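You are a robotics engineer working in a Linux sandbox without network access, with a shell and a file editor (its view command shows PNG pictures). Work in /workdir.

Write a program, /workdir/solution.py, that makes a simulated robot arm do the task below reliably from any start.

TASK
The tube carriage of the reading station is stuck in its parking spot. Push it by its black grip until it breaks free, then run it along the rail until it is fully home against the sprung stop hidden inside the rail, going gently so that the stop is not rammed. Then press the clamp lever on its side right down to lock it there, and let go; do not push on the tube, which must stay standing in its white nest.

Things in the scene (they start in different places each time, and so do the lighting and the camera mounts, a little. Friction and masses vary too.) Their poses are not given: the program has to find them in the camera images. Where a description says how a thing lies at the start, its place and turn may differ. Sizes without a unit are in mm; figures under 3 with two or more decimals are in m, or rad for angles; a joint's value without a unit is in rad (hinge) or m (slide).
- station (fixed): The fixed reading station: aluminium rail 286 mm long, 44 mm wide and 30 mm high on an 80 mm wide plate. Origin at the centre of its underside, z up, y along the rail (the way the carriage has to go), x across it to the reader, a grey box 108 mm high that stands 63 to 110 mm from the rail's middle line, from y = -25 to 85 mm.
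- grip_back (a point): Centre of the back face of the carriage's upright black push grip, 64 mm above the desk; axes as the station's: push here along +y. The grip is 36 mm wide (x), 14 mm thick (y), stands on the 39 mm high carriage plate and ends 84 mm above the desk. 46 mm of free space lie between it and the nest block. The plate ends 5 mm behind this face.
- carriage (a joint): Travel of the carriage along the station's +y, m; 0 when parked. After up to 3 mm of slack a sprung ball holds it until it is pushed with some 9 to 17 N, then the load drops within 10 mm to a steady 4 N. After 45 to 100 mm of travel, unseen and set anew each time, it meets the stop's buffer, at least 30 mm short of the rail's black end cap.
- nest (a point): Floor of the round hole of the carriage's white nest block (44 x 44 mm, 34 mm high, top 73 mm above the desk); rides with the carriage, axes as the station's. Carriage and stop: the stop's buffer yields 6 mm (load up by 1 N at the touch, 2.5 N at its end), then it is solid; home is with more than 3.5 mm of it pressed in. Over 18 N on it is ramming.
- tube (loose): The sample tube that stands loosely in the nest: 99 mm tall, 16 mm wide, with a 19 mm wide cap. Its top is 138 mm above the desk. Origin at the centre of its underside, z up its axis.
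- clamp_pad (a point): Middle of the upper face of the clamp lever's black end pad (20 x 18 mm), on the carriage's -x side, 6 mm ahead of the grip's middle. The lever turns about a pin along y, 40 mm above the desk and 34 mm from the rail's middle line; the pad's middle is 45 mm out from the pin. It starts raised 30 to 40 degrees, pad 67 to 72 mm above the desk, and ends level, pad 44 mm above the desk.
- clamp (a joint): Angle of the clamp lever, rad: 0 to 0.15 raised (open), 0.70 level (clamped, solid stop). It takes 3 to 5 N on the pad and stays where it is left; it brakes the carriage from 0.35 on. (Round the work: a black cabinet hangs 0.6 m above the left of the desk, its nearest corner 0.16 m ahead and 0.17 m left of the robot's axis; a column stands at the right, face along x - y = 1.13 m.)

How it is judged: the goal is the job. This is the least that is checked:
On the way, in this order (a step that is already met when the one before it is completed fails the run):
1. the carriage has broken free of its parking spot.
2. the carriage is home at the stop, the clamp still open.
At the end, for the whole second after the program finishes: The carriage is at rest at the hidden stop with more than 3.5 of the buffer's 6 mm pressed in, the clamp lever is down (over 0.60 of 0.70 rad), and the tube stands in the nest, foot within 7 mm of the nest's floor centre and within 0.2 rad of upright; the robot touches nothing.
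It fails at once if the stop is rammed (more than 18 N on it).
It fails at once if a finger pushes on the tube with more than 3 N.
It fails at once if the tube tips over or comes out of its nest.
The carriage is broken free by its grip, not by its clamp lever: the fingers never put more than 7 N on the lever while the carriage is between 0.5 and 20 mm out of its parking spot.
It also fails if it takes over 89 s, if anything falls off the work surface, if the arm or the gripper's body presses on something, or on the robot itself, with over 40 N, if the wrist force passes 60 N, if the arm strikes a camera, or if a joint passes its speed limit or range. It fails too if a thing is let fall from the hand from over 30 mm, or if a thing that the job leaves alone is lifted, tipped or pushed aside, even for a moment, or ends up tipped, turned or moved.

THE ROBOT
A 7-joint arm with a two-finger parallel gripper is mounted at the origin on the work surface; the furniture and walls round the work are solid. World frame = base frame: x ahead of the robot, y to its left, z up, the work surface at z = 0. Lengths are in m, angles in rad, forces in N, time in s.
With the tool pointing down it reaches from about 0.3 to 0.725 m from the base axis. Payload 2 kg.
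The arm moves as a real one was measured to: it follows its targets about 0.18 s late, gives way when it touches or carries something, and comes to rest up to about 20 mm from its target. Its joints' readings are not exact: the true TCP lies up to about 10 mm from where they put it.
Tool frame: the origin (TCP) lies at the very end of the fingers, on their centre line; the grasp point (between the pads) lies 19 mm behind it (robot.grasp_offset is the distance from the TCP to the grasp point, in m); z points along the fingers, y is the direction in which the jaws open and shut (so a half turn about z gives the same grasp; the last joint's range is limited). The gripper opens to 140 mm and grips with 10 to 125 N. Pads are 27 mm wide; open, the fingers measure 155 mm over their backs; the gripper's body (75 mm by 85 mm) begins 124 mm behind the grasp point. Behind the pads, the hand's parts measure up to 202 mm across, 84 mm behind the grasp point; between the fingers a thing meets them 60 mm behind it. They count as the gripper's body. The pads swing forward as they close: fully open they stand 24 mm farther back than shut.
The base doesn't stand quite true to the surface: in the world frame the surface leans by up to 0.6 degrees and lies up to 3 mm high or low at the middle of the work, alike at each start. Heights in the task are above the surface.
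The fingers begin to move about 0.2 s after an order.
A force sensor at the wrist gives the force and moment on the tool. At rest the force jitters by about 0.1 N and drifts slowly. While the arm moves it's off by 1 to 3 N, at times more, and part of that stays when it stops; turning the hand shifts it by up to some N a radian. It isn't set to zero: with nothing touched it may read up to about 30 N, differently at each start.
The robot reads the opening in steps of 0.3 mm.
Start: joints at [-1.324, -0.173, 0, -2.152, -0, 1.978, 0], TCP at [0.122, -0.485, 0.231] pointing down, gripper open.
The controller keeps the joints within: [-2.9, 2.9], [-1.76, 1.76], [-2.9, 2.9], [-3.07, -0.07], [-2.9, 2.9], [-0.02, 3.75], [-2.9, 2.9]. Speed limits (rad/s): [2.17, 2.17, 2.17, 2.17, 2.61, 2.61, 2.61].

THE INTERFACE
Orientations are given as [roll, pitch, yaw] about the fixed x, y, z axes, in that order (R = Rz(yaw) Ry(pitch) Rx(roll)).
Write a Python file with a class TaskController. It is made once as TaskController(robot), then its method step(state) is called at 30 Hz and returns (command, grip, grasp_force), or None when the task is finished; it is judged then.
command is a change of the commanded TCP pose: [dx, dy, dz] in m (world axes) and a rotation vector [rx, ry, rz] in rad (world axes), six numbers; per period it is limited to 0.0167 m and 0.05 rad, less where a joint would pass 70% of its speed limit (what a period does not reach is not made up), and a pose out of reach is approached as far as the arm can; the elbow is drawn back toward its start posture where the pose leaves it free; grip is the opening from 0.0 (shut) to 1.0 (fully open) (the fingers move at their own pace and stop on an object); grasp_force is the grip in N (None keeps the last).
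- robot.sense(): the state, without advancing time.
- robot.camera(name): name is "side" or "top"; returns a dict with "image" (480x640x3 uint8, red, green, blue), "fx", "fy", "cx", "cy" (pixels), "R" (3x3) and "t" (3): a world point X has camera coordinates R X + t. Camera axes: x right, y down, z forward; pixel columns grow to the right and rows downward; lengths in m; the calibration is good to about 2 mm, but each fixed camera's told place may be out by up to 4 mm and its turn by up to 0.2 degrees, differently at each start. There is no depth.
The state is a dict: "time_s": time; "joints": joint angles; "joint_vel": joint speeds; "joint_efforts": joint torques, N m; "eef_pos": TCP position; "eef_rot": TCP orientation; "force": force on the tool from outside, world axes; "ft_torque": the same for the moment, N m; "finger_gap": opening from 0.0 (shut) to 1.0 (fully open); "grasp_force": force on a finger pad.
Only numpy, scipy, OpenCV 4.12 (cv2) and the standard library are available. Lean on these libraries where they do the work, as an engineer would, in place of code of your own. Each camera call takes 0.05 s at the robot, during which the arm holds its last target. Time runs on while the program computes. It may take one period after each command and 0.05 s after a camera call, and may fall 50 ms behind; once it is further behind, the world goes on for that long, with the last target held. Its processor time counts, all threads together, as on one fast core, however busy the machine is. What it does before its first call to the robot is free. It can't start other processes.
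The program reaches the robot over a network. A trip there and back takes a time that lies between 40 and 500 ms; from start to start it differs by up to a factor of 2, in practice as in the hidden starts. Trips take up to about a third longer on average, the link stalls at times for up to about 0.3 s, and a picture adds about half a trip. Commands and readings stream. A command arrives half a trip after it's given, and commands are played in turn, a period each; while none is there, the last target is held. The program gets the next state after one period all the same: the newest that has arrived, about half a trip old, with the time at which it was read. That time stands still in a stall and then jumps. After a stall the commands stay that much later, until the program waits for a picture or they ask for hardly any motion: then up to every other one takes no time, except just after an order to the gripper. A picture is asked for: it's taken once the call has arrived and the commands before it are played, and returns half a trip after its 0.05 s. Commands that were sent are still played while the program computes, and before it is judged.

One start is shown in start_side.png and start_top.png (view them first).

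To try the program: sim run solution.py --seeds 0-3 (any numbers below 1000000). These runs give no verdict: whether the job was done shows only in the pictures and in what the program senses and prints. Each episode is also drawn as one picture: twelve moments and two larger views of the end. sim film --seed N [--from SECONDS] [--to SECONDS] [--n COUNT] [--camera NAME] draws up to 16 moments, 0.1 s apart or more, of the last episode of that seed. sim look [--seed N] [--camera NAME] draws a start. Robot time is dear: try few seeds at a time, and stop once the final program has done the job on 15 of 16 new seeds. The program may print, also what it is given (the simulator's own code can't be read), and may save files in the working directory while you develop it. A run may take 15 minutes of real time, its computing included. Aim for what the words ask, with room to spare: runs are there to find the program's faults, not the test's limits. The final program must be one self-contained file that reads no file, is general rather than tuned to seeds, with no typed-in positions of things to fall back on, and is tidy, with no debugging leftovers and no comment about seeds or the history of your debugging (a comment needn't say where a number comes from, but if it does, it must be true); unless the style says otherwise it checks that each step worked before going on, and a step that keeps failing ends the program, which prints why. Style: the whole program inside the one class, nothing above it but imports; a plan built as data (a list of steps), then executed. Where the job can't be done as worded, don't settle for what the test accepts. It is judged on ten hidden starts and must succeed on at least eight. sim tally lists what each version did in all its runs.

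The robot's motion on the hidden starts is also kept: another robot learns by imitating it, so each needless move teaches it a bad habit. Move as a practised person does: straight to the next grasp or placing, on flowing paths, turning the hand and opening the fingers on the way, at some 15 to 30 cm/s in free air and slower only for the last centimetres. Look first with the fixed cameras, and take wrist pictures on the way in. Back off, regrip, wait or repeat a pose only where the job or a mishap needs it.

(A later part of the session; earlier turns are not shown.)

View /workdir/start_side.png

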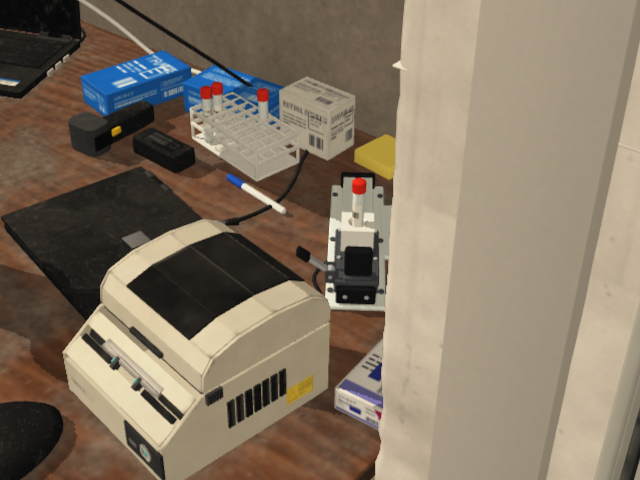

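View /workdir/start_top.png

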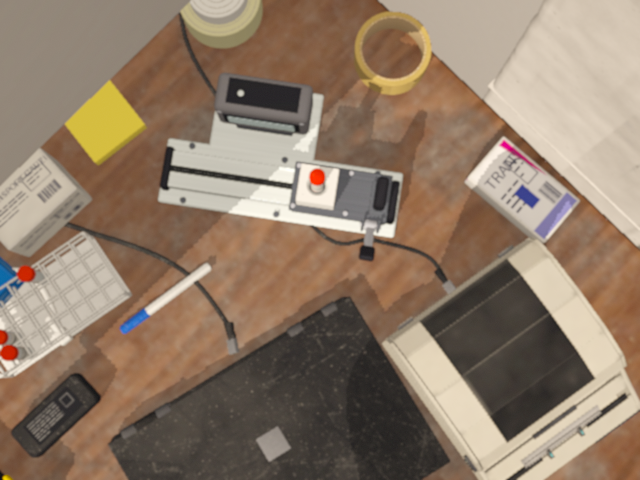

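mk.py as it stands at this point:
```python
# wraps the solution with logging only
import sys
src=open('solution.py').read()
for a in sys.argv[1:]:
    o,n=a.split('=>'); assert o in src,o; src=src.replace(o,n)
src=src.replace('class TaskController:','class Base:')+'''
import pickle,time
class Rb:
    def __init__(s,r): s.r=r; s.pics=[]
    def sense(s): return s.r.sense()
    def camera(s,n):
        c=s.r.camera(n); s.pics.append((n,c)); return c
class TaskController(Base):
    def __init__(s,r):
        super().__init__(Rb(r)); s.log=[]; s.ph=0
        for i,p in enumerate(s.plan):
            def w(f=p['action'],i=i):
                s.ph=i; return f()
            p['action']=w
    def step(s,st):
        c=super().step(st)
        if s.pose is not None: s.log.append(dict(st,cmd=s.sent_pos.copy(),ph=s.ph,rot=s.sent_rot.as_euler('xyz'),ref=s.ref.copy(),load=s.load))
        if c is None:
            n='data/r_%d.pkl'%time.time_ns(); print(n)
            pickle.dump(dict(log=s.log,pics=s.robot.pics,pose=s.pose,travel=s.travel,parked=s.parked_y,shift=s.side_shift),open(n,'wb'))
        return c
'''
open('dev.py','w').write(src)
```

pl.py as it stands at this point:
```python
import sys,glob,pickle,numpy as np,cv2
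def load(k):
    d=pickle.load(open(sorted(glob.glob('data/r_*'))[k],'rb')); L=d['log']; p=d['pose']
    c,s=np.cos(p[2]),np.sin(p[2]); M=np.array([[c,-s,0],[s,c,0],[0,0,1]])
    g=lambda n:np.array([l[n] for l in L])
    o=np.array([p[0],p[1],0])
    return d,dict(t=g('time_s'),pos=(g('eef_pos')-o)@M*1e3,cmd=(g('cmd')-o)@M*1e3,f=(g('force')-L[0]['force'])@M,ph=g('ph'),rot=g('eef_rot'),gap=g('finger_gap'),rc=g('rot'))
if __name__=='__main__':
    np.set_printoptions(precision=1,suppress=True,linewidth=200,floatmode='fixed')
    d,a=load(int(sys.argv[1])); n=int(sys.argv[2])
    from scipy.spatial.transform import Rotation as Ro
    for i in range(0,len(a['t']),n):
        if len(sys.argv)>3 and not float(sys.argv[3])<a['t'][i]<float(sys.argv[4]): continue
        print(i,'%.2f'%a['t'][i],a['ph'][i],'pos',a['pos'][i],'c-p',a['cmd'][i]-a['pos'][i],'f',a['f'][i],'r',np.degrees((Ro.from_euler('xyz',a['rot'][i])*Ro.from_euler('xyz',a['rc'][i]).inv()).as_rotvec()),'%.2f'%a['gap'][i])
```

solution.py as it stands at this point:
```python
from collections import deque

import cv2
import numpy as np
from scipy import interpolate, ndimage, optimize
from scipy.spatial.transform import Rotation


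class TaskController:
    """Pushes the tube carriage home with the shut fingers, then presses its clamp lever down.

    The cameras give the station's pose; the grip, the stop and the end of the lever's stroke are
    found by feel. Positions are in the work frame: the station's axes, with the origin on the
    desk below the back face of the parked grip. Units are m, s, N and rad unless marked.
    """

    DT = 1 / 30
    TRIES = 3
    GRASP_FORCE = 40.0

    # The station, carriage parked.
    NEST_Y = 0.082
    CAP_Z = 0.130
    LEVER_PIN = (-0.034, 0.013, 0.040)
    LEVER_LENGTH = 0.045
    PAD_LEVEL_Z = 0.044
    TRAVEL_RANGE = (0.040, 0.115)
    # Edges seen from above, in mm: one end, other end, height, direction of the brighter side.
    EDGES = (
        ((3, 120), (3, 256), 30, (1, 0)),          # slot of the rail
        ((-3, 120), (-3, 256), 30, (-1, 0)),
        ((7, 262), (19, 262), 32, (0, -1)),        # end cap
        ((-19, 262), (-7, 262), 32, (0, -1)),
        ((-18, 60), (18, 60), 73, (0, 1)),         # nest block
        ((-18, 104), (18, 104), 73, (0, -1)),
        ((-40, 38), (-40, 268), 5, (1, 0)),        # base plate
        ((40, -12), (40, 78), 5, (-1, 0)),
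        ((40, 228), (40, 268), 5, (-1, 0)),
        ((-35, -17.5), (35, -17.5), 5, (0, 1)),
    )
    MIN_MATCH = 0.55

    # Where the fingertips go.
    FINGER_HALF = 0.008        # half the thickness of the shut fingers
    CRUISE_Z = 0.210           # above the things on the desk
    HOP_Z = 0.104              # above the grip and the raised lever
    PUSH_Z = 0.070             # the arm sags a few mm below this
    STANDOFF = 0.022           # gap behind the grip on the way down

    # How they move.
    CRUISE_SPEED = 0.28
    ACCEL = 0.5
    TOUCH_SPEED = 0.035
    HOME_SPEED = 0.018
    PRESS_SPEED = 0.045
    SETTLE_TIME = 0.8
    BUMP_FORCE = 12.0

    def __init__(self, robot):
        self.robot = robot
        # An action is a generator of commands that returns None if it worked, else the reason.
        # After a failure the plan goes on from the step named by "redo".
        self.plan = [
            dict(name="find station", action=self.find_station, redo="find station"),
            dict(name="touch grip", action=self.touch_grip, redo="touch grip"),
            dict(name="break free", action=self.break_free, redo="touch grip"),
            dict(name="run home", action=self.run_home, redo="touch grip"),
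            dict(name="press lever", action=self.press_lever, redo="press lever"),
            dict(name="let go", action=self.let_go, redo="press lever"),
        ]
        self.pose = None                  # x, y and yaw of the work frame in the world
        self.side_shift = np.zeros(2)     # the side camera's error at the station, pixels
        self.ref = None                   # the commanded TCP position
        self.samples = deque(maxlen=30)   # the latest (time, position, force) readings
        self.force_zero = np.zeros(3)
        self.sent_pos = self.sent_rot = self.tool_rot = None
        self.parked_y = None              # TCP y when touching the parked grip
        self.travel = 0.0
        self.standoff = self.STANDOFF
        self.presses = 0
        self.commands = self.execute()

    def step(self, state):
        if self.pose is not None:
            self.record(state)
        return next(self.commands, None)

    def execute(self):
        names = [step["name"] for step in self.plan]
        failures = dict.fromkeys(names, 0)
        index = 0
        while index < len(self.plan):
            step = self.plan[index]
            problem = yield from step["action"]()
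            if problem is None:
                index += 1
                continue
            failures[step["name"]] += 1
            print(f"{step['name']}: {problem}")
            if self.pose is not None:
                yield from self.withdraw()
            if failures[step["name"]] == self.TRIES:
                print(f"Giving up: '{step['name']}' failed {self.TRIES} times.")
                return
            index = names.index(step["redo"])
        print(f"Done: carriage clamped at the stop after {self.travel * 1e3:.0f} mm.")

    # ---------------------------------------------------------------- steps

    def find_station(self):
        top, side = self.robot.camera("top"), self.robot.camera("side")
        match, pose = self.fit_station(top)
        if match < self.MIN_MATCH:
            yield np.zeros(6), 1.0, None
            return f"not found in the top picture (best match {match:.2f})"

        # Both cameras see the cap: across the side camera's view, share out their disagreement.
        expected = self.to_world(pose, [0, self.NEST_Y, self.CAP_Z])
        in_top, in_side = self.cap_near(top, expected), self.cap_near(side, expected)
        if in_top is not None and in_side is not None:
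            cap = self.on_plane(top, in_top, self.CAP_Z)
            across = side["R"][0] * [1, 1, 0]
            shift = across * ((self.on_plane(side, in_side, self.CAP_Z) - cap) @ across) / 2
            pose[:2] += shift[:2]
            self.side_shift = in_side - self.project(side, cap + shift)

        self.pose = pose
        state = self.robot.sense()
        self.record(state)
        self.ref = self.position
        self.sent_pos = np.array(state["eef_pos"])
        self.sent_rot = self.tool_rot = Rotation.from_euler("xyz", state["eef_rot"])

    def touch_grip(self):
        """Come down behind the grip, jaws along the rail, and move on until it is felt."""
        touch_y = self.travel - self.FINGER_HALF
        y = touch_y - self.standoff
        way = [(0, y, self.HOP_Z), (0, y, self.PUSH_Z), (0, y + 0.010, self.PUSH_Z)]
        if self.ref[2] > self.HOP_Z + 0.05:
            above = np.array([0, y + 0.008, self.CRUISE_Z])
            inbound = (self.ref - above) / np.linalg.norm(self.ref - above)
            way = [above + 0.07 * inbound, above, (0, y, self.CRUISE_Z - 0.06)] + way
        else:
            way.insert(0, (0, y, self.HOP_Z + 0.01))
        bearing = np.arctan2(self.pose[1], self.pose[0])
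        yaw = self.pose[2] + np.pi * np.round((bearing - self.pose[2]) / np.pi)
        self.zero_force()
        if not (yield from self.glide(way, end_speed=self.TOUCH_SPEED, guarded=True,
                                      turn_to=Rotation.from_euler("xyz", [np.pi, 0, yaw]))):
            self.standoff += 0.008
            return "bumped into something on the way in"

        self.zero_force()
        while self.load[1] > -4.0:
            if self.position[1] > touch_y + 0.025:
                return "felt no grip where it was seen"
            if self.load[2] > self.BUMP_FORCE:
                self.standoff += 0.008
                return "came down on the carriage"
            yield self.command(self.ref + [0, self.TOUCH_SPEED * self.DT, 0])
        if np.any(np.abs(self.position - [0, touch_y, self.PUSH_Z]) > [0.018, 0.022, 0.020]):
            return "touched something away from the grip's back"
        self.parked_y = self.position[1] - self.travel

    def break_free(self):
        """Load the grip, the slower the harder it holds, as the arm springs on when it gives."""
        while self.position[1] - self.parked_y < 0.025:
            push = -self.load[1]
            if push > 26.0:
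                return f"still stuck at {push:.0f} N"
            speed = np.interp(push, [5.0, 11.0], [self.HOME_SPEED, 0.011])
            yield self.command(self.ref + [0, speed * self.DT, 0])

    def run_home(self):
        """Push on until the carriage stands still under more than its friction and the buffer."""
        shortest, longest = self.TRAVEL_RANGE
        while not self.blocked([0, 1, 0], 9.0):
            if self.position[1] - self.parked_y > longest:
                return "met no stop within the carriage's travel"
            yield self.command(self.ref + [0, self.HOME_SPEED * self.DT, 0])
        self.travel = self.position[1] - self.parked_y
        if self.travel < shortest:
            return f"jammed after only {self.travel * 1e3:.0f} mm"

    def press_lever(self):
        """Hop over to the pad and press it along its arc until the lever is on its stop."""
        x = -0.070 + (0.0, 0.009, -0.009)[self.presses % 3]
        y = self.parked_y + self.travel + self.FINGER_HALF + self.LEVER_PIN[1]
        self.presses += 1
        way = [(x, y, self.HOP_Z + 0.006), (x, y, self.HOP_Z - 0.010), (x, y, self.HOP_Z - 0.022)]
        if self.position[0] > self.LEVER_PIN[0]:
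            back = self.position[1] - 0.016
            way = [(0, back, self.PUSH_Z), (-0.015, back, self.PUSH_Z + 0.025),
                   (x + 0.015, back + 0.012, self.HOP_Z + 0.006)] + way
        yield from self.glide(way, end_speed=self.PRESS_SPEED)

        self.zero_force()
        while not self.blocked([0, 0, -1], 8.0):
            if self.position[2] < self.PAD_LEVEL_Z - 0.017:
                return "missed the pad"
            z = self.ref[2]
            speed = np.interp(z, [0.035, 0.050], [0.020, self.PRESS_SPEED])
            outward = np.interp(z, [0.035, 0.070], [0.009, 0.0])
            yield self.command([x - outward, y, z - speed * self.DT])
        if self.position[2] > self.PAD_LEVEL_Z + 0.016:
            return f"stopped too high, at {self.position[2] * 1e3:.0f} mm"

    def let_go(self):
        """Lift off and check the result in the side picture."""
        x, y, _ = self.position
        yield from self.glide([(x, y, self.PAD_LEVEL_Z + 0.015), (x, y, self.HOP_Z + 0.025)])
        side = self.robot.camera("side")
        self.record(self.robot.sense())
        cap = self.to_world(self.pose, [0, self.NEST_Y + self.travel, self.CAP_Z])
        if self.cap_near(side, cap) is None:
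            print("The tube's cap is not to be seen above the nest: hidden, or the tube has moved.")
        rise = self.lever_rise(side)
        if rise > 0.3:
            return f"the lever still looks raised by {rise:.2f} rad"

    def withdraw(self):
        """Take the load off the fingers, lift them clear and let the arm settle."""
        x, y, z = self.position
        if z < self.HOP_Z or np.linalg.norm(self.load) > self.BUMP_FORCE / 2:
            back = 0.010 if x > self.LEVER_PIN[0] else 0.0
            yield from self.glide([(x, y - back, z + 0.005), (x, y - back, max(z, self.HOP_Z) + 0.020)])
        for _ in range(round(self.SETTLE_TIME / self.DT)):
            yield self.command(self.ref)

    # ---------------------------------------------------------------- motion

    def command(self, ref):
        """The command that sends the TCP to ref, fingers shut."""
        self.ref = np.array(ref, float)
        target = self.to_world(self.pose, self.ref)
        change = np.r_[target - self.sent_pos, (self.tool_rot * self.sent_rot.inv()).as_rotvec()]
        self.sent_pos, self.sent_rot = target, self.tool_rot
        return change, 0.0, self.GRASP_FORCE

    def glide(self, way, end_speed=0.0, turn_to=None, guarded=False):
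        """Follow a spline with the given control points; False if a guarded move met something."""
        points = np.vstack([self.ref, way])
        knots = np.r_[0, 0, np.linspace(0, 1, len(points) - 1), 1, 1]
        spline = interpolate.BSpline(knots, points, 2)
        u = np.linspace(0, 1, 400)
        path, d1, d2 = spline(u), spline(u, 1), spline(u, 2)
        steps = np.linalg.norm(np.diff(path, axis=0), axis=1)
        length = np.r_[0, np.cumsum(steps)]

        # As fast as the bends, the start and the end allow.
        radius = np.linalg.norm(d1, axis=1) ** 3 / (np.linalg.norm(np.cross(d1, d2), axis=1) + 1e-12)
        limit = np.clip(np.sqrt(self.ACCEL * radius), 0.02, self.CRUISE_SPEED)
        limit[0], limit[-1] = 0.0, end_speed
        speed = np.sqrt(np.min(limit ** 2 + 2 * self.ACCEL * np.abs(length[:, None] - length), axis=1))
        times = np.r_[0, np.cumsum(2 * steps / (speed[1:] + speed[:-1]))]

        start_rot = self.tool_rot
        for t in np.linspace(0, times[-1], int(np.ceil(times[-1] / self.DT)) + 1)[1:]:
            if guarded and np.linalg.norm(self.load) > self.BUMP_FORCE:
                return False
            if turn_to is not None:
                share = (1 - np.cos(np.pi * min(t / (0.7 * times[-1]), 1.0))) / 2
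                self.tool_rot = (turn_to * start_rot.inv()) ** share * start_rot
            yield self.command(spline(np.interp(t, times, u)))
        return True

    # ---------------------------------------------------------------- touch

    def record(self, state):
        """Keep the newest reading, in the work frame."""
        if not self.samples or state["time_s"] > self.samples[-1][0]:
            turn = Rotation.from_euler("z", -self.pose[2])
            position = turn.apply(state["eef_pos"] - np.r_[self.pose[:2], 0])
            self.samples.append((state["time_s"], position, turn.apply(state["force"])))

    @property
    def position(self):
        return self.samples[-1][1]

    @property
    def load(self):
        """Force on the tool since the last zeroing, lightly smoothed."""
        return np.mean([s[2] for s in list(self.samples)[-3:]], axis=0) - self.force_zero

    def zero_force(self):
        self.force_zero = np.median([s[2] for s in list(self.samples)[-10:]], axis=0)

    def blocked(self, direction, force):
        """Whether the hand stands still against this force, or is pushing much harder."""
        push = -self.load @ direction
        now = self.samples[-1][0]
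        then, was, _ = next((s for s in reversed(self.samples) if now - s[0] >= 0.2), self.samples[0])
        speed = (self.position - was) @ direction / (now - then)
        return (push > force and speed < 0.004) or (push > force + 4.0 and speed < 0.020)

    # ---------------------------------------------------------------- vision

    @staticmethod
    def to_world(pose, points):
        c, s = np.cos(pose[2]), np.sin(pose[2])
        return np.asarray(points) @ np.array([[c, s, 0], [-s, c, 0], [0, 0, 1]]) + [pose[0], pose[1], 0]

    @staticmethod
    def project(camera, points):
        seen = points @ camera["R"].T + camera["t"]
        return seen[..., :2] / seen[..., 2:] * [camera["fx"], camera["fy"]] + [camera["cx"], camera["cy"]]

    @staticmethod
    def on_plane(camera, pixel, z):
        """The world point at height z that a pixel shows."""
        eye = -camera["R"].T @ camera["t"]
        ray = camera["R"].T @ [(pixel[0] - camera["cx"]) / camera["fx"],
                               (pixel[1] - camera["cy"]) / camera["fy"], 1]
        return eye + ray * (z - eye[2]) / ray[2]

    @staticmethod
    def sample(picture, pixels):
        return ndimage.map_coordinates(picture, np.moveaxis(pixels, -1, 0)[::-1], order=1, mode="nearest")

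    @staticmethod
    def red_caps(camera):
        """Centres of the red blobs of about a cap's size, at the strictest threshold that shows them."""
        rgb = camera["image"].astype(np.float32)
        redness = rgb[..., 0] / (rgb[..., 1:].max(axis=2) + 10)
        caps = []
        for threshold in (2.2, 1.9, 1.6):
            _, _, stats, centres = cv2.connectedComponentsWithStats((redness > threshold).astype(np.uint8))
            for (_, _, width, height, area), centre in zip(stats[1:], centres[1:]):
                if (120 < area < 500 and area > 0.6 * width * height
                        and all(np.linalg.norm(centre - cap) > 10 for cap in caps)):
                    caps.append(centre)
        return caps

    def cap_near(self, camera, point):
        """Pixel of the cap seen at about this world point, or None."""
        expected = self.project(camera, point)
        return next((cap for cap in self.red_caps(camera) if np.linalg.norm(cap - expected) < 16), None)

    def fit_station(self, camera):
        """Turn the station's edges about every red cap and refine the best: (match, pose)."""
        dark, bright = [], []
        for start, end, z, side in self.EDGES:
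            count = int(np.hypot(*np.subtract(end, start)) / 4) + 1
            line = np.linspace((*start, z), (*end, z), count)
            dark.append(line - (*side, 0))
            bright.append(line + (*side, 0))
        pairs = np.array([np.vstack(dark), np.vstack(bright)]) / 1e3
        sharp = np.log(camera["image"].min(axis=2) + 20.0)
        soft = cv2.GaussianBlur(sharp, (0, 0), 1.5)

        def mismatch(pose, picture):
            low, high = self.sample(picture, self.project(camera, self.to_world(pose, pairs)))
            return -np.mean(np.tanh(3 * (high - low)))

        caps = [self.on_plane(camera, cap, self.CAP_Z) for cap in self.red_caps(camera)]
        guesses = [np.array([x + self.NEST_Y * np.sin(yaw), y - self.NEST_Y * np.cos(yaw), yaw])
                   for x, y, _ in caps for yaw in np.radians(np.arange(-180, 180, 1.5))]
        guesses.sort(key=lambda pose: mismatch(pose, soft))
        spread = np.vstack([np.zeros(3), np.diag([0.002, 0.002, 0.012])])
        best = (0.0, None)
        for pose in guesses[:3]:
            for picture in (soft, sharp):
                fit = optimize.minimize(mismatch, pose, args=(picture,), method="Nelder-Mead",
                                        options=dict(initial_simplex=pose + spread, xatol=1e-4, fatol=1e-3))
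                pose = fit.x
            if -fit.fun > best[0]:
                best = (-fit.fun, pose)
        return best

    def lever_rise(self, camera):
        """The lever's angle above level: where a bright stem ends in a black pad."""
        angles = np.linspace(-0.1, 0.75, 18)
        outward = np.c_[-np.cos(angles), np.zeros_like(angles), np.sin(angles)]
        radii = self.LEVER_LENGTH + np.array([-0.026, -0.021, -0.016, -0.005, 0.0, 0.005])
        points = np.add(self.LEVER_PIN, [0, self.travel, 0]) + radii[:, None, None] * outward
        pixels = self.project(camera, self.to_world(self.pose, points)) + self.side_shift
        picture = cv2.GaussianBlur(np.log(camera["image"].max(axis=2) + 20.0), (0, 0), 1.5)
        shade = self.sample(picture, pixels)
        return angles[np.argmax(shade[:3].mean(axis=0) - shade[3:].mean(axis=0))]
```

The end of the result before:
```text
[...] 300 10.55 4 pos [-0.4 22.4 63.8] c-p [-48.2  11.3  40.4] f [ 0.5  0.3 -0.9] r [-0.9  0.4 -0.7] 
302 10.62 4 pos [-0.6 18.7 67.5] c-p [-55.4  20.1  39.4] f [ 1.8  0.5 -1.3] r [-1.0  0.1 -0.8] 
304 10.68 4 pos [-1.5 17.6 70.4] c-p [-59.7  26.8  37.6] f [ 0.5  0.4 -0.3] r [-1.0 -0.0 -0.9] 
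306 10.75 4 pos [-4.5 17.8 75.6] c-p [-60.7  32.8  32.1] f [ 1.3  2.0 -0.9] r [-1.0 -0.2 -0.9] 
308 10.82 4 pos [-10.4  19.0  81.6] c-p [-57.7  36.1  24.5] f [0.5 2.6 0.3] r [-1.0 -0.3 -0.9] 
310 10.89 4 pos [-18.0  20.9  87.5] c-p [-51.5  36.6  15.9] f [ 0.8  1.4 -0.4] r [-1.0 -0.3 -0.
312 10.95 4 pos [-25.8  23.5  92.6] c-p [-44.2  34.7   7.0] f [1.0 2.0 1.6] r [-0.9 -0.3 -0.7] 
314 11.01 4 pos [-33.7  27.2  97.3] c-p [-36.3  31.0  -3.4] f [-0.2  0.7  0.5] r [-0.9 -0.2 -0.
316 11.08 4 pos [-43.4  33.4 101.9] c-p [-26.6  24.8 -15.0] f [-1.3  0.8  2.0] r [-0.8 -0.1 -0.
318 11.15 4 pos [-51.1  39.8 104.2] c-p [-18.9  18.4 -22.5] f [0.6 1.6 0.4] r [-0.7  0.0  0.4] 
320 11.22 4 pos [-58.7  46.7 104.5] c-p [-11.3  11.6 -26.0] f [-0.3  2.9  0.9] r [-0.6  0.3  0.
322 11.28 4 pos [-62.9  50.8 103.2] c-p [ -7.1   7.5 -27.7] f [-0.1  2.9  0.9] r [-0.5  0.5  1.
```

```bash
cd /workdir; sed -i 's/back = self.position\[1\] - 0.016/back = self.position[1] - 0.007/' solution.py
python3 mk.py; sim run dev.py --seeds 6-9 | grep -v -e drawn -e printed -e data/; python3 sm.py 4; python3 pl.py -1 3 | awk '$3==4' | cut -c1-85
cp pics/a.png pics/b.png
echo "--- injected: 22 mm outward"; python3 mk.py 'pose[:2] += shift[:2]=>pose[:2] += shift[:2] + [-0.022, 0.004]'; sim run dev.py --seeds 10 | grep -v -e data/
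echo "--- injected: 24 mm forward"; python3 mk.py 'pose[:2] += shift[:2]=>pose[:2] += shift[:2] + [0.005, 0.024]'; sim run dev.py --seeds 11 | grep -v -e data/
```

View /workdir/pics/b.png

```text
seed 6: ran (15.35 s)
  peaks (forces smoothed over 0.04 s; joint_speed as a share of its limit): {'wrist_N': 19.34, 'joint_speed': 0.27}
    Done: carriage clamped at the stop after 57 mm.
seed 7: ran (16.81 s)
  peaks (forces smoothed over 0.04 s; joint_speed as a share of its limit): {'wrist_N': 19.23, 'joint_speed': 0.29}
    Done: carriage clamped at the stop after 77 mm.
seed 8: ran (16.41 s)
  peaks (forces smoothed over 0.04 s; joint_speed as a share of its limit): {'wrist_N': 19.22, 'joint_speed': 0.29}
    Done: carriage clamped at the stop after 76 mm.
seed 9: ran (16.56 s, 0.05 s of it while the program computed)
  peaks (forces smoothed over 0.04 s; joint_speed as a share of its limit): {'wrist_N': 17.5, 'joint_speed': 0.32}
    Done: carriage clamped at the stop after 75 mm.
4 run
T13.5 lag0.60 z90 [ -0.9 -26.7] touch [ 0.1 -6.8 64.2] det 15.0 trav 57 stopF 11.7 hop z106 pad [-72.1  17.5] bot [-85.8  17.9  48.3] Fz 18.7 rise 0.10 hopF 1.6
T14.8 lag0.58 z90 [ -1.1 -26.7] touch [-1.0 -9.0 64.1] det 12.0 trav 77 stopF 11.7 hop z106 pad [-71.0  18.0] bot [-81.6  18.3  48.5] Fz 18.5 rise -0.00 hopF 1.5
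T14.6 lag0.42 z90 [ -0.5 -26.6] touch [ 1.3 -7.0 64.0] det 14.2 trav 76 stopF 12.1 hop z106 pad [-71.9  17.4] bot [-85.4  17.8  48.2] Fz 17.3 rise -0.05 hopF 2.2
T14.8 lag0.43 z90 [ -0.4 -26.2] touch [  0.9 -10.9  63.9] det 17.0 trav 75 stopF 10.6 hop z107 pad [-71.8  16.7] bot [-85.1  17.1  48.5] Fz 15.4 rise -0.00 hopF 2.1
312 10.92 4 pos [ 1.0 64.1 64.0] c-p [-1.0 34.4  6.0] f [-2.1 -9.4  0.5] r [-1.6  0.8
315 11.02 4 pos [ 1.0 64.2 64.0] c-p [-1.1 28.6  6.1] f [-2.2 -9.9  0.4] r [-1.7  0.8
318 11.12 4 pos [ 1.0 64.3 64.0] c-p [-1.4 17.8  6.7] f [ -2.3 -10.7   0.7] r [-1.7  
321 11.22 4 pos [ 1.0 64.2 64.0] c-p [-2.8  4.2  8.9] f [ -2.3 -10.1   0.5] r [-1.8  
324 11.32 4 pos [ 1.0 63.9 64.0] c-p [-5.2 -4.1 12.9] f [-2.0 -7.2  0.5] r [-1.8  0.9
327 11.42 4 pos [ 1.0 63.4 64.0] c-p [-8.2 -6.3 18.1] f [-1.6 -3.8 -0.0] r [-1.8  0.9
330 11.53 4 pos [ 0.8 62.9 64.1] c-p [-13.8  -5.3  25.3] f [-0.7 -0.3 -0.8] r [-1.5  
333 11.62 4 pos [ 1.2 61.5 65.8] c-p [-25.5  -1.4  31.9] f [-1.0  0.1 -1.3] r [-1.2  
336 11.72 4 pos [ 1.3 57.7 69.8] c-p [-42.2   7.3  34.8] f [-0.5  0.3 -1.6] r [-1.0  
339 11.80 4 pos [ 0.6 55.2 74.0] c-p [-55.6  16.1  34.9] f [-0.3  1.1 -0.5] r [-1.0  
342 11.93 4 pos [-4.6 54.4 82.8] c-p [-59.1  23.9  27.2] f [ 0.1  0.8 -0.4] r [-1.0 -
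345 12.02 4 pos [-13.7  55.8  90.0] c-p [-54.8  27.6  17.6] f [ 0.9 -0.3  0.6] r [-1.
348 12.12 4 pos [-28.1  59.5  97.6] c-p [-41.9  25.6   4.6] f [-1.0  1.5 -1.6] r [-0.
351 12.12 4 pos [-28.1  59.5  97.6] c-p [-41.9  25.6  -5.3] f [-1.0  1.5 -1.6] r [-0.
354 12.32 4 pos [-55.4  73.4 106.9] c-p [-14.6  11.7 -23.1] f [-1.2  1.1  0.5] r [-0.
357 12.43 4 pos [-63.0  78.7 106.5] c-p [ -7.0   6.4 -27.5] f [-1.4  1.0  0.7] r [-0.
360 12.53 4 pos [-66.0  80.3 103.3] c-p [ -4.0   4.8 -28.8] f [-0.9  0.5  0.0] r [-0.
363 12.62 4 pos [-68.0  80.5  97.5] c-p [ -2.0   4.6 -27.5] f [-0.2  1.9 -0.4] r [-0.
366 12.72 4 pos [-70.1  80.7  90.2] c-p [ -0.6   4.4 -24.7] f [-0.9  0.1 -0.9] r [-0.
369 12.82 4 pos [-71.5  80.8  83.4] c-p [ -0.4   4.3 -22.4] f [-0.6  0.5 -0.9] r [-0.
372 12.92 4 pos [-74.0  80.9  78.4] c-p [  0.9   4.2 -21.9] f [-2.6 -0.2  3.5] r [-0.
375 13.00 4 pos [-74.9  80.9  77.0] c-p [  0.7   4.2 -25.0] f [-2.4 -0.0  4.1] r [-0.
378 13.12 4 pos [-76.4  80.9  74.8] c-p [  1.0   4.1 -27.2] f [-3.3 -0.7  4.9] r [-0.
381 13.22 4 pos [-78.4  81.0  71.3] c-p [  1.9   4.1 -27.6] f [-3.7 -1.5  4.4] r [-0.
384 13.32 4 pos [-80.7  81.1  66.5] c-p [  3.3   4.0 -26.0] f [-3.8 -0.8  4.5] r [-0.
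387 13.43 4 pos [-82.7  81.1  60.9] c-p [  4.6   4.0 -23.2] f [-4.2 -0.2  3.9] r [-0.
390 13.53 4 pos [-84.1  81.2  55.3] c-p [  5.4   3.9 -19.9] f [-3.5  0.3  3.2] r [-0.
393 13.62 4 pos [-84.9  81.2  50.6] c-p [  5.9   3.9 -17.2] f [-3.1  0.1  3.1] r [-0.
396 13.72 4 pos [-84.9  81.2  48.6] c-p [  5.9   3.9 -17.2] f [-6.4  0.0  8.5] r [-0.
399 13.82 4 pos [-85.1  81.2  48.5] c-p [  6.1   3.9 -19.2] f [-5.1  0.0 10.1] r [-0.
--- injected: 22 mm outward
seed 10: ran (17.83 s)
  peaks (forces smoothed over 0.04 s; joint_speed as a share of its limit): {'wrist_N': 2.01, 'joint_speed': 0.23}
  printed:
    touch grip: felt no grip where it was seen
    touch grip: felt no grip where it was seen
    touch grip: felt no grip where it was seen
    Giving up: 'touch grip' failed 3 times.
seed 10 drawn, picture: /workdir/pics/film_23_10.png
1 run
--- injected: 24 mm forward
seed 11: ran (27.72 s, 0.05 s of it while the program computed)
  peaks (forces smoothed over 0.04 s; joint_speed as a share of its limit): {'wrist_N': 21.86, 'joint_speed': 0.25}
  printed:
    touch grip: came down on the carriage
    let go: the lever still looks raised by 0.60 rad
    let go: the lever still looks raised by 0.60 rad
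    let go: the lever still looks raised by 0.60 rad
    Giving up: 'let go' failed 3 times.
seed 11 drawn, picture: /workdir/pics/film_24_11.png
1 run
```

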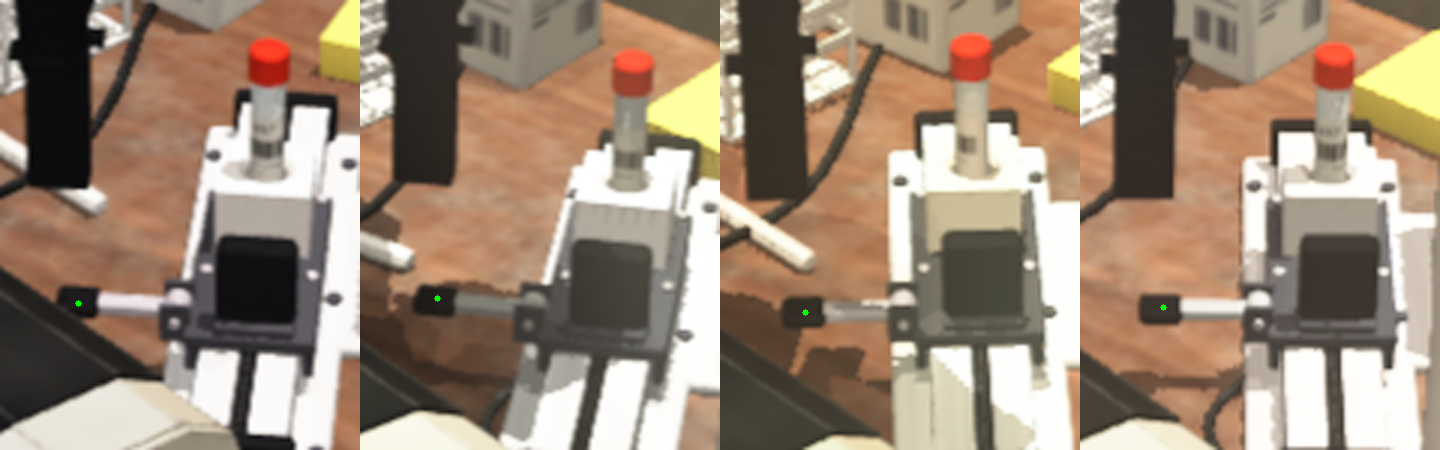

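```bash
cd /workdir; python3 - <<'E'
from pl import *; from solution import TaskController as T
from scipy import ndimage as ni
from scipy.spatial.transform import Rotation as Ro
n=len(glob.glob('data/r_*'))
def finger(tc,c,p,dz=.018):
    xs=np.arange(-.035,.035,.0002)
    P=np.array([[[p[0]+x,p[1]-.0075,p[2]+z] for x in xs] for z in np.arange(.010,.03,.002)])
    g=tc.sample(c['image'].max(2).astype(float),tc.project(c,tc.to_world(tc.pose,P))+tc.side_shift).mean(0)
    m=g<g.min()+.35*(np.median(np.r_[g[:30],g[-30:]])-g.min()); l,_=ni.label(m); k=l==np.argmax(np.bincount(l[l>0]))
    return xs[k].mean()*1e3,np.ptp(xs[k])*1e3
d,a=load(0); tc=T(None); tc.pose=d['pose'].copy(); tc.pose[:2]=tc.to_world(d['pose'],[0,-.1285,0])[:2]
cap=tc.to_world(tc.pose,[0,.082,.13]); s=d['pics'][0]['side']; tc.side_shift=tc.cap_near(s,cap)-tc.project(s,cap)
for k,i in ((3,880),(5,-1)):
    p=Ro.from_euler('z',-tc.pose[2]).apply(d['log'][i]['eef_pos']-np.r_[tc.pose[:2],0]); print('exp',p.round(4),finger(tc,d['pics'][k]['side'],p))
for k in range(1,n):
    d,a=load(k); tc=T(None); tc.pose=d['pose']; tc.side_shift=d['shift']
    if len(d['pics'])<3: continue
    p=a['cmd'][-1]/1e3+[.0035,-.002,-.007]
    print(k,d['shift'].round(1),np.round(finger(tc,d['pics'][-1][1],p),1))
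E
sim film --seed 10 --from 3.6 --to 6 --n 8 --camera side
```

```text
exp [-0.07    0.1166  0.0991] (np.float64(-1.1000000000002088), np.float64(28.19999999999983))
exp [-0.0725  0.1182  0.1208] (np.float64(-1.3000000000002072), np.float64(28.599999999999827))
1 [-0.5 -2.1] [-5.7 29. ]
2 [2.5 2.5] [-6.2 26.8]
3 [0.8 0.5] [-4.2 26. ]
4 [-1.2 -2.5] [-2.2 28.4]
5 [1.2 0.5] [-7.8 28.8]
6 [ 0.8 -2.5] [-2.3 28.2]
7 [-1.5 -1.1] [-5.5 27.8]
8 [1.2 1.5] [-5.4 26. ]
9 [-3.5 -1.3] [-5.8 25.6]
11 [ 1.9 -3.4] [-6.8 28.8]
picture: /workdir/pics/part_0_10.png
```

View /workdir/pics/part_0_10.png

```bash
cd /workdir; python3 pl.py -2 4 3.3 7 | cut -c1-110; python3 sm.py 1;python3 pl.py -1 4 3.3 12 | cut -c1-110
```

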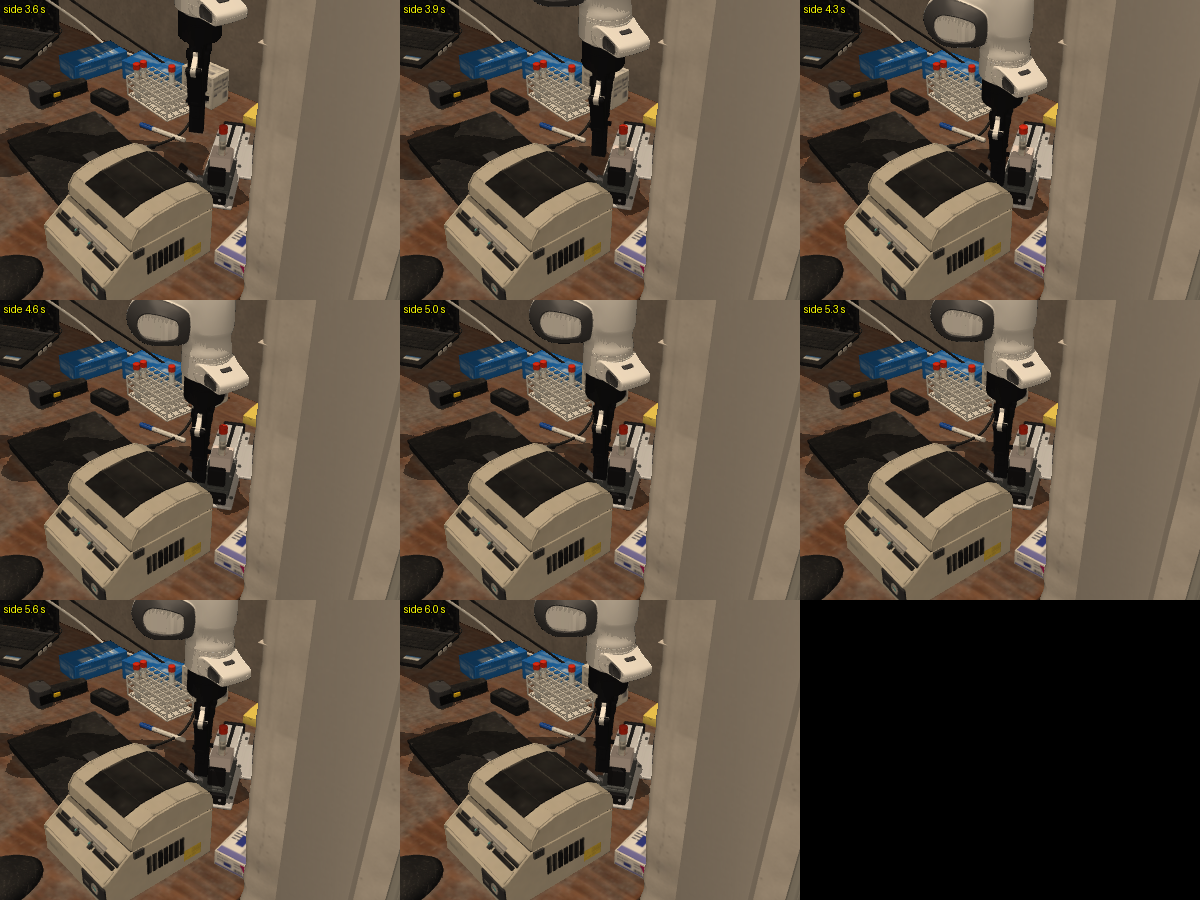

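```text
84 3.44 1 pos [-14.0 -27.5 201.7] c-p [ 14.0  -2.5 -80.0] f [1.6 0.6 0.7] r [ 0.3 -1.2  0.7] 0.00
88 3.57 1 pos [ -9.0 -20.9 192.8] c-p [  9.0  -9.1 -97.4] f [ 1.3  0.2 -0.1] r [ 0.6 -0.7  0.9] 0.00
92 3.69 1 pos [ -7.4 -20.8 179.5] c-p [   7.4   -8.2 -101.5] f [-0.2 -0.0  1.5] r [ 0.9 -0.2  0.9] 0.00
96 3.83 1 pos [ -2.5 -24.8 157.0] c-p [  2.5   1.4 -86.4] f [ 1.5 -1.2  2.5] r [ 1.0 -0.2  0.6] 0.00
100 3.95 1 pos [ -0.6 -27.4 129.9] c-p [  0.6   9.7 -59.9] f [ 0.9 -0.3  1.0] r [ 1.1 -0.2  0.6] 0.00
104 4.08 1 pos [ -1.0 -27.6  98.2] c-p [  1.0  14.6 -28.2] f [-0.1  0.5 -1.2] r [ 1.2 -0.0  0.7] 0.00
108 4.24 1 pos [ -2.1 -25.1  72.8] c-p [ 2.1 16.8 -2.8] f [-0.1 -0.1 -0.8] r [1.4 0.2 0.7] 0.00
112 4.36 1 pos [ -2.3 -20.8  65.4] c-p [ 2.3 17.1  4.6] f [ 0.0 -1.2 -1.5] r [1.4 0.3 0.7] 0.00
116 4.50 1 pos [ -1.7 -14.3  64.7] c-p [ 1.7 15.3  5.3] f [-0.3 -1.1 -0.2] r [1.3 0.3 0.8] 0.00
120 4.64 1 pos [-1.5 -8.9 64.4] c-p [ 1.5 14.5  5.6] f [-0.2 -0.7 -0.3] r [1.1 0.3 0.9] 0.00
124 4.76 1 pos [-1.4 -5.6 64.1] c-p [ 1.4 15.9  5.9] f [-0.1 -0.4 -0.2] r [0.9 0.4 1.0] 0.00
128 4.80 1 pos [-1.4 -4.5 64.1] c-p [ 1.4 19.5  5.9] f [ 0.0 -0.7  0.1] r [0.9 0.4 1.0] 0.00
132 4.80 1 pos [-1.4 -4.5 64.1] c-p [ 1.4 24.2  5.9] f [ 0.0 -0.7  0.1] r [0.9 0.4 1.0] 0.00
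136 5.17 1 pos [-1.5  5.8 63.3] c-p [ 1.5 18.5  6.7] f [-0.3 -0.7 -0.1] r [0.5 0.5 1.1] 0.00
140 5.28 1 pos [-1.5  7.9 63.3] c-p [ 1.5 21.1  6.7] f [ 0.1 -0.8 -0.2] r [0.4 0.5 1.2] 0.00
144 5.42 1 pos [-1.5  9.3 63.1] c-p [ 1.5 24.3  6.9] f [ 0.5 -0.6 -0.6] r [0.3 0.6 1.2] 0.00
148 5.54 1 pos [-1.6 12.3 62.9] c-p [ 1.6 26.0  7.1] f [ 0.0 -0.8 -0.3] r [0.2 0.6 1.2] 0.00
152 5.71 1 pos [-1.7 18.2 62.7] c-p [ 1.7 23.4  7.2] f [ 0.5 -0.5  0.0] r [0.1 0.6 1.3] 0.00
156 5.83 1 pos [-1.9 22.5 62.6] c-p [ 1.6 12.8  7.6] f [ 0.5 -0.9 -0.2] r [-0.0  0.7  1.3] 0.00
160 5.96 1 pos [-2.2 26.7 62.4] c-p [ 1.2 -3.6 12.5] f [ 0.4 -0.1 -0.1] r [-0.1  0.7  1.3] 0.00
164 6.11 1 pos [-2.5 31.7 62.3] c-p [  1.0 -18.0  25.7] f [ 0.0 -1.1 -0.2] r [-0.1  0.7  1.3] 0.00
168 6.21 1 pos [-2.7 35.1 62.2] c-p [  1.0 -26.0  45.1] f [-0.2 -0.8 -0.5] r [-0.1  0.7  1.3] 0.00
172 6.37 1 pos [-3.0 38.8 62.1] c-p [  1.2 -30.6  57.8] f [ 0.1  0.2 -0.2] r [-0.1  0.7  1.3] 0.00
176 6.49 1 pos [-2.5 35.0 62.4] c-p [  0.8 -26.8  61.6] f [-0.1  0.1 -0.4] r [-0.2  0.7  1.0] 0.00
180 6.63 1 pos [-0.2 23.2 66.0] c-p [ -1.5 -15.0  58.0] f [ 0.5  0.6 -1.0] r [-0.6  0.4 -0.1] 0.00
184 6.76 1 pos [ 0.6 14.7 74.4] c-p [-2.3 -6.6 49.6] f [-0.6 -0.8 -1.6] r [-0.7  0.2 -0.6] -0.00
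188 6.91 1 pos [ 0.7  7.7 93.6] c-p [-2.4  0.5 30.4] f [-0.3 -1.0  0.1] r [-0.9 -0.0 -0.8] 0.00
T26.2 lag0.41 z90 [ -2.2 -27.1] touch [ -2.4 -27.9  64.7] det 12.0 trav 84 stopF 12.0 hop z125 pad [-80.4  16.7] bot [-84.7  16.5  48.1] Fz 13.9 rise 0.60 hopF 2.1
84 3.32 1 pos [-13.5 -27.5 201.4] c-p [ 13.5  -1.3 -47.9] f [1.3 1.1 0.7] r [ 0.4 -1.2  0.9] 0.00
88 3.45 1 pos [ -9.1 -21.3 191.4] c-p [  9.1  -8.7 -70.4] f [1.7 1.0 1.4] r [ 0.7 -0.6  1.0] 0.00
92 3.59 1 pos [ -6.8 -22.2 175.6] c-p [  6.8  -7.8 -80.6] f [ 0.4 -0.2  1.5] r [ 0.9 -0.1  0.9] 0.00
96 3.72 1 pos [ -2.5 -25.4 154.5] c-p [  2.5  -3.5 -76.6] f [-0.3  0.7  1.0] r [ 1.0 -0.1  0.6] 0.00
100 3.72 1 pos [ -2.5 -25.4 154.5] c-p [  2.5   2.1 -83.9] f [-0.3  0.7  1.0] r [ 1.0 -0.1  0.6] 0.00
104 3.99 1 pos [ -1.8 -27.4  93.6] c-p [  1.8   9.7 -23.6] f [ 1.5  1.0 -1.2] r [1.3 0.2 0.7] 0.00
108 4.12 1 pos [ -1.0 -27.3  91.7] c-p [  1.0  14.3 -21.7] f [-0.1 -0.3  1.7] r [1.2 0.1 0.7] -0.00
112 4.26 1 pos [ -0.4 -26.9  89.0] c-p [  0.4  18.6 -19.0] f [-4.6 -0.5  7.2] r [ 1.0 -0.1  0.7] -0.00
116 4.39 1 pos [ -0.4 -26.5  88.8] c-p [  0.4  15.1 -16.1] f [-4.1 -3.0 14.7] r [ 0.7 -0.0  0.7] -0.00
120 4.53 1 pos [ -0.5 -25.4  88.8] c-p [ 0.2  5.1 -7.2] f [-3.9 -3.3 14.6] r [0.4 0.1 0.6] -0.00
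124 4.65 1 pos [ -0.6 -23.5  88.9] c-p [ 0.1 -7.8  9.8] f [-3.0 -5.0 13.9] r [0.1 0.1 0.6] -0.00
128 4.79 1 pos [ -0.5 -23.3  89.0] c-p [ -0.1 -12.8  25.7] f [-3.0 -5.1 13.9] r [-0.2  0.2  0.6] -0.00
132 4.93 1 pos [ -0.4 -23.7  89.1] c-p [ -0.2 -13.0  33.8] f [-2.8 -2.1 10.8] r [-0.4  0.2  0.6] -0.00
136 5.06 1 pos [ -0.3 -24.2  89.4] c-p [ -0.3 -12.6  34.6] f [-2.3  0.9  5.1] r [-0.5  0.2  0.6] 0.00
140 5.18 1 pos [  0.2 -27.3  90.4] c-p [-0.8 -9.4 33.6] f [-0.2  1.2 -0.4] r [-0.4  0.1  0.1] 0.00
144 5.33 1 pos [  2.4 -36.2  98.0] c-p [-3.0 -0.6 26.0] f [-0.3 -0.2 -0.5] r [-0.7 -0.2 -0.6] 0.00
148 5.46 1 pos [  3.0 -40.3 109.8] c-p [-3.7  3.6 14.2] f [ 0.6 -0.3  0.1] r [-0.8 -0.4 -0.9] 0.00
152 5.58 1 pos [  3.0 -40.5 116.7] c-p [-3.7  3.7  7.3] f [ 0.3 -0.0  1.0] r [-0.9 -0.5 -0.9] 0.00
156 5.72 1 pos [  2.8 -39.2 117.9] c-p [-3.4  2.4  6.1] f [ 0.5 -0.1 -0.1] r [-0.9 -0.6 -0.9] 0.00
160 5.86 1 pos [  2.6 -38.8 117.6] c-p [-3.1  1.9  5.3] f [ 0.7 -0.0  0.3] r [-0.9 -0.5 -0.9] 0.00
164 5.99 1 pos [  2.5 -39.0 117.5] c-p [-2.6  1.2 -2.7] f [0.7 0.0 0.3] r [-0.9 -0.5 -0.9] 0.00
168 6.13 1 pos [  2.4 -39.3 117.3] c-p [ -2.4   1.3 -18.9] f [0.4 0.1 0.2] r [-0.9 -0.5 -0.9] 0.00
172 6.26 1 pos [  2.4 -39.4 117.2] c-p [ -2.4   1.8 -36.8] f [0.4 0.1 0.4] r [-0.9 -0.5 -0.9] 0.00
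176 6.38 1 pos [  2.3 -39.4 117.1] c-p [ -2.3   6.5 -45.7] f [0.3 0.1 0.2] r [-0.9 -0.4 -0.9] 0.00
180 6.53 1 pos [  1.8 -40.1 115.6] c-p [ -1.8  13.3 -45.6] f [-0.0  0.4  0.7] r [-0.9 -0.3 -0.9] 0.00
184 6.65 1 pos [ -0.5 -40.9 107.2] c-p [  0.5  18.7 -37.2] f [0.3 0.8 1.1] r [-0.8  0.2 -0.9] 0.00
188 6.78 1 pos [ -1.3 -40.5  89.6] c-p [  1.3  23.0 -19.6] f [ 0.8  0.5 -0.4] r [-0.6  0.4 -0.8] 0.00
192 6.92 1 pos [ -1.9 -37.5  71.9] c-p [ 1.9 24.6 -1.9] f [ 1.6 -0.8  0.0] r [-0.5  0.6 -0.6] 0.00
196 7.06 1 pos [ -2.3 -31.8  65.0] c-p [ 2.3 23.6  5.0] f [ 0.3  0.2 -0.6] r [-0.4  0.8 -0.1] 0.00
200 7.18 1 pos [ -2.4 -28.2  64.7] c-p [ 2.4 24.7  5.3] f [-0.5 -2.1  1.2] r [-0.4  0.8  0.2] -0.00
204 7.32 1 pos [ -2.3 -28.0  64.7] c-p [ 2.3 29.2  5.3] f [-0.2 -3.8  1.9] r [-0.5  0.8  0.2] -0.00
208 7.46 2 pos [ -2.3 -27.8  64.7] c-p [ 2.3 32.0  5.3] f [ 0.2 -5.5  1.8] r [-0.6  0.8  0.3] -0.00
212 7.59 2 pos [ -2.3 -27.7  64.7] c-p [ 2.3 34.0  5.3] f [ 0.3 -7.1  1.7] r [-0.8  0.8  0.4] -0.00
216 7.72 2 pos [ -2.3 -27.4  64.8] c-p [ 2.3 35.7  5.2] f [ 0.7 -8.8  1.6] r [-0.9  0.9  0.5] -0.00
220 7.86 2 pos [ -2.3 -27.2  64.8] c-p [ 2.3 37.2  5.2] f [  0.7 -10.3   1.6] r [-1.0  0.9  0.5] -0.00
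224 7.99 2 pos [ -2.3 -27.0  64.8] c-p [ 2.3 38.6  5.2] f [  0.4 -11.0   1.9] r [-1.1  0.9  0.4] -0.00
228 8.12 2 pos [ -2.3 -26.8  64.8] c-p [ 2.3 39.8  5.2] f [  0.4 -11.6   2.1] r [-1.2  1.0  0.4] -0.00
232 8.26 2 pos [ -2.3 -26.5  64.9] c-p [ 2.3 41.0  5.1] f [  0.3 -11.9   2.1] r [-1.3  1.0  0.3] -0.00
236 8.39 2 pos [ -2.3 -23.7  64.9] c-p [ 2.3 39.7  5.1] f [ 1.0 -8.7  0.0] r [-1.3  0.9  0.4] -0.00
240 8.52 2 pos [ -2.2 -15.3  65.0] c-p [ 2.2 33.4  5.0] f [ 2.5 -4.3 -2.7] r [-1.3  0.8  0.7] -0.00
244 8.66 2 pos [-2.1 -5.1 65.0] c-p [ 2.1 25.6  5.0] f [ 2.5 -2.6 -1.8] r [-1.4  0.6  1.0] -0.00
248 8.80 3 pos [-2.1 -1.0 64.9] c-p [ 2.1 23.9  5.1] f [ 2.4 -3.2 -2.0] r [-1.3  0.5  1.1] -0.00
252 8.92 3 pos [-2.1 -0.4 64.9] c-p [ 2.1 25.7  5.1] f [ 2.4 -3.6 -2.1] r [-1.3  0.5  1.1] -0.00
256 9.04 3 pos [-2.1  0.2 64.9] c-p [ 2.1 27.5  5.1] f [ 2.3 -4.1 -2.1] r [-1.3  0.5  1.0] -0.00
260 9.20 3 pos [-2.1  2.6 64.9] c-p [ 2.1 27.5  5.1] f [ 3.0 -4.1 -1.8] r [-1.3  0.5  1.0] -0.00
264 9.32 3 pos [-2.1  5.3 64.9] c-p [ 2.1 27.2  5.1] f [ 2.6 -3.0 -2.2] r [-1.3  0.4  1.1] -0.00
268 9.46 3 pos [-2.1  8.2 64.9] c-p [ 2.1 26.7  5.1] f [ 2.9 -3.2 -2.3] r [-1.3  0.3  1.1] -0.00
272 9.59 3 pos [-2.1 10.8 64.9] c-p [ 2.1 26.5  5.1] f [ 2.9 -3.5 -2.2] r [-1.3  0.3  1.1] -0.00
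276 9.72 3 pos [-2.0 13.2 64.9] c-p [ 2.0 26.4  5.1] f [ 2.8 -3.2 -2.1] r [-1.3  0.3  1.1] -0.00
280 9.86 3 pos [-2.0 15.7 64.9] c-p [ 2.0 26.4  5.1] f [ 2.5 -3.5 -1.6] r [-1.3  0.2  1.1] -0.00
284 9.99 3 pos [-2.0 18.1 64.9] c-p [ 2.0 26.4  5.1] f [ 2.5 -3.4 -2.2] r [-1.3  0.2  1.1] -0.00
288 10.12 3 pos [-2.0 20.3 64.9] c-p [ 2.0 26.6  5.1] f [ 2.9 -3.2 -1.7] r [-1.3  0.2  1.1] -0.00
292 10.25 3 pos [-2.0 22.7 64.9] c-p [ 2.0 26.6  5.1] f [ 2.9 -3.5 -1.7] r [-1.3  0.2  1.1] -0.00
296 10.38 3 pos [-1.9 25.1 64.9] c-p [ 1.9 26.5  5.1] f [ 2.2 -3.3 -2.0] r [-1.3  0.1  1.1] -0.00
300 10.52 3 pos [-1.9 27.5 64.9] c-p [ 1.9 26.5  5.1] f [ 2.6 -3.0 -1.9] r [-1.3  0.1  1.1] -0.00
304 10.66 3 pos [-1.9 30.1 64.9] c-p [ 1.9 26.4  5.1] f [ 2.2 -3.5 -1.6] r [-1.3  0.1  1.1] -0.00
308 10.79 3 pos [-1.9 32.5 64.9] c-p [ 1.9 26.4  5.1] f [ 2.1 -3.7 -1.9] r [-1.3  0.1  1.1] -0.00
312 10.92 3 pos [-1.8 34.8 64.9] c-p [ 1.8 26.5  5.1] f [ 2.0 -3.7 -1.9] r [-1.3  0.0  1.1] -0.00
316 11.06 3 pos [-1.8 37.4 64.9] c-p [ 1.8 26.3  5.1] f [ 2.1 -3.8 -1.3] r [-1.3  0.0  1.1] -0.00
320 11.18 3 pos [-1.8 39.6 64.9] c-p [ 1.8 26.4  5.1] f [ 1.4 -3.5 -1.6] r [-1.3 -0.0  1.1] -0.00
324 11.32 3 pos [-1.8 42.2 64.9] c-p [ 1.8 26.3  5.1] f [ 2.2 -3.3 -1.3] r [-1.3 -0.0  1.1] -0.00
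328 11.46 3 pos [-1.8 44.7 64.9] c-p [ 1.8 26.2  5.1] f [ 1.6 -3.4 -1.6] r [-1.3 -0.1  1.1] -0.00
332 11.59 3 pos [-1.7 47.1 64.9] c-p [ 1.7 26.2  5.1] f [ 1.3 -3.6 -1.7] r [-1.3 -0.1  1.1] -0.00
336 11.72 3 pos [-1.7 49.3 64.9] c-p [ 1.7 26.4  5.1] f [ 1.7 -4.3 -0.7] r [-1.3 -0.1  1.1] -0.00
340 11.85 3 pos [-1.7 50.0 64.9] c-p [ 1.7 28.1  5.1] f [ 1.0 -4.9 -0.7] r [-1.3 -0.1  1.0] -0.00
```

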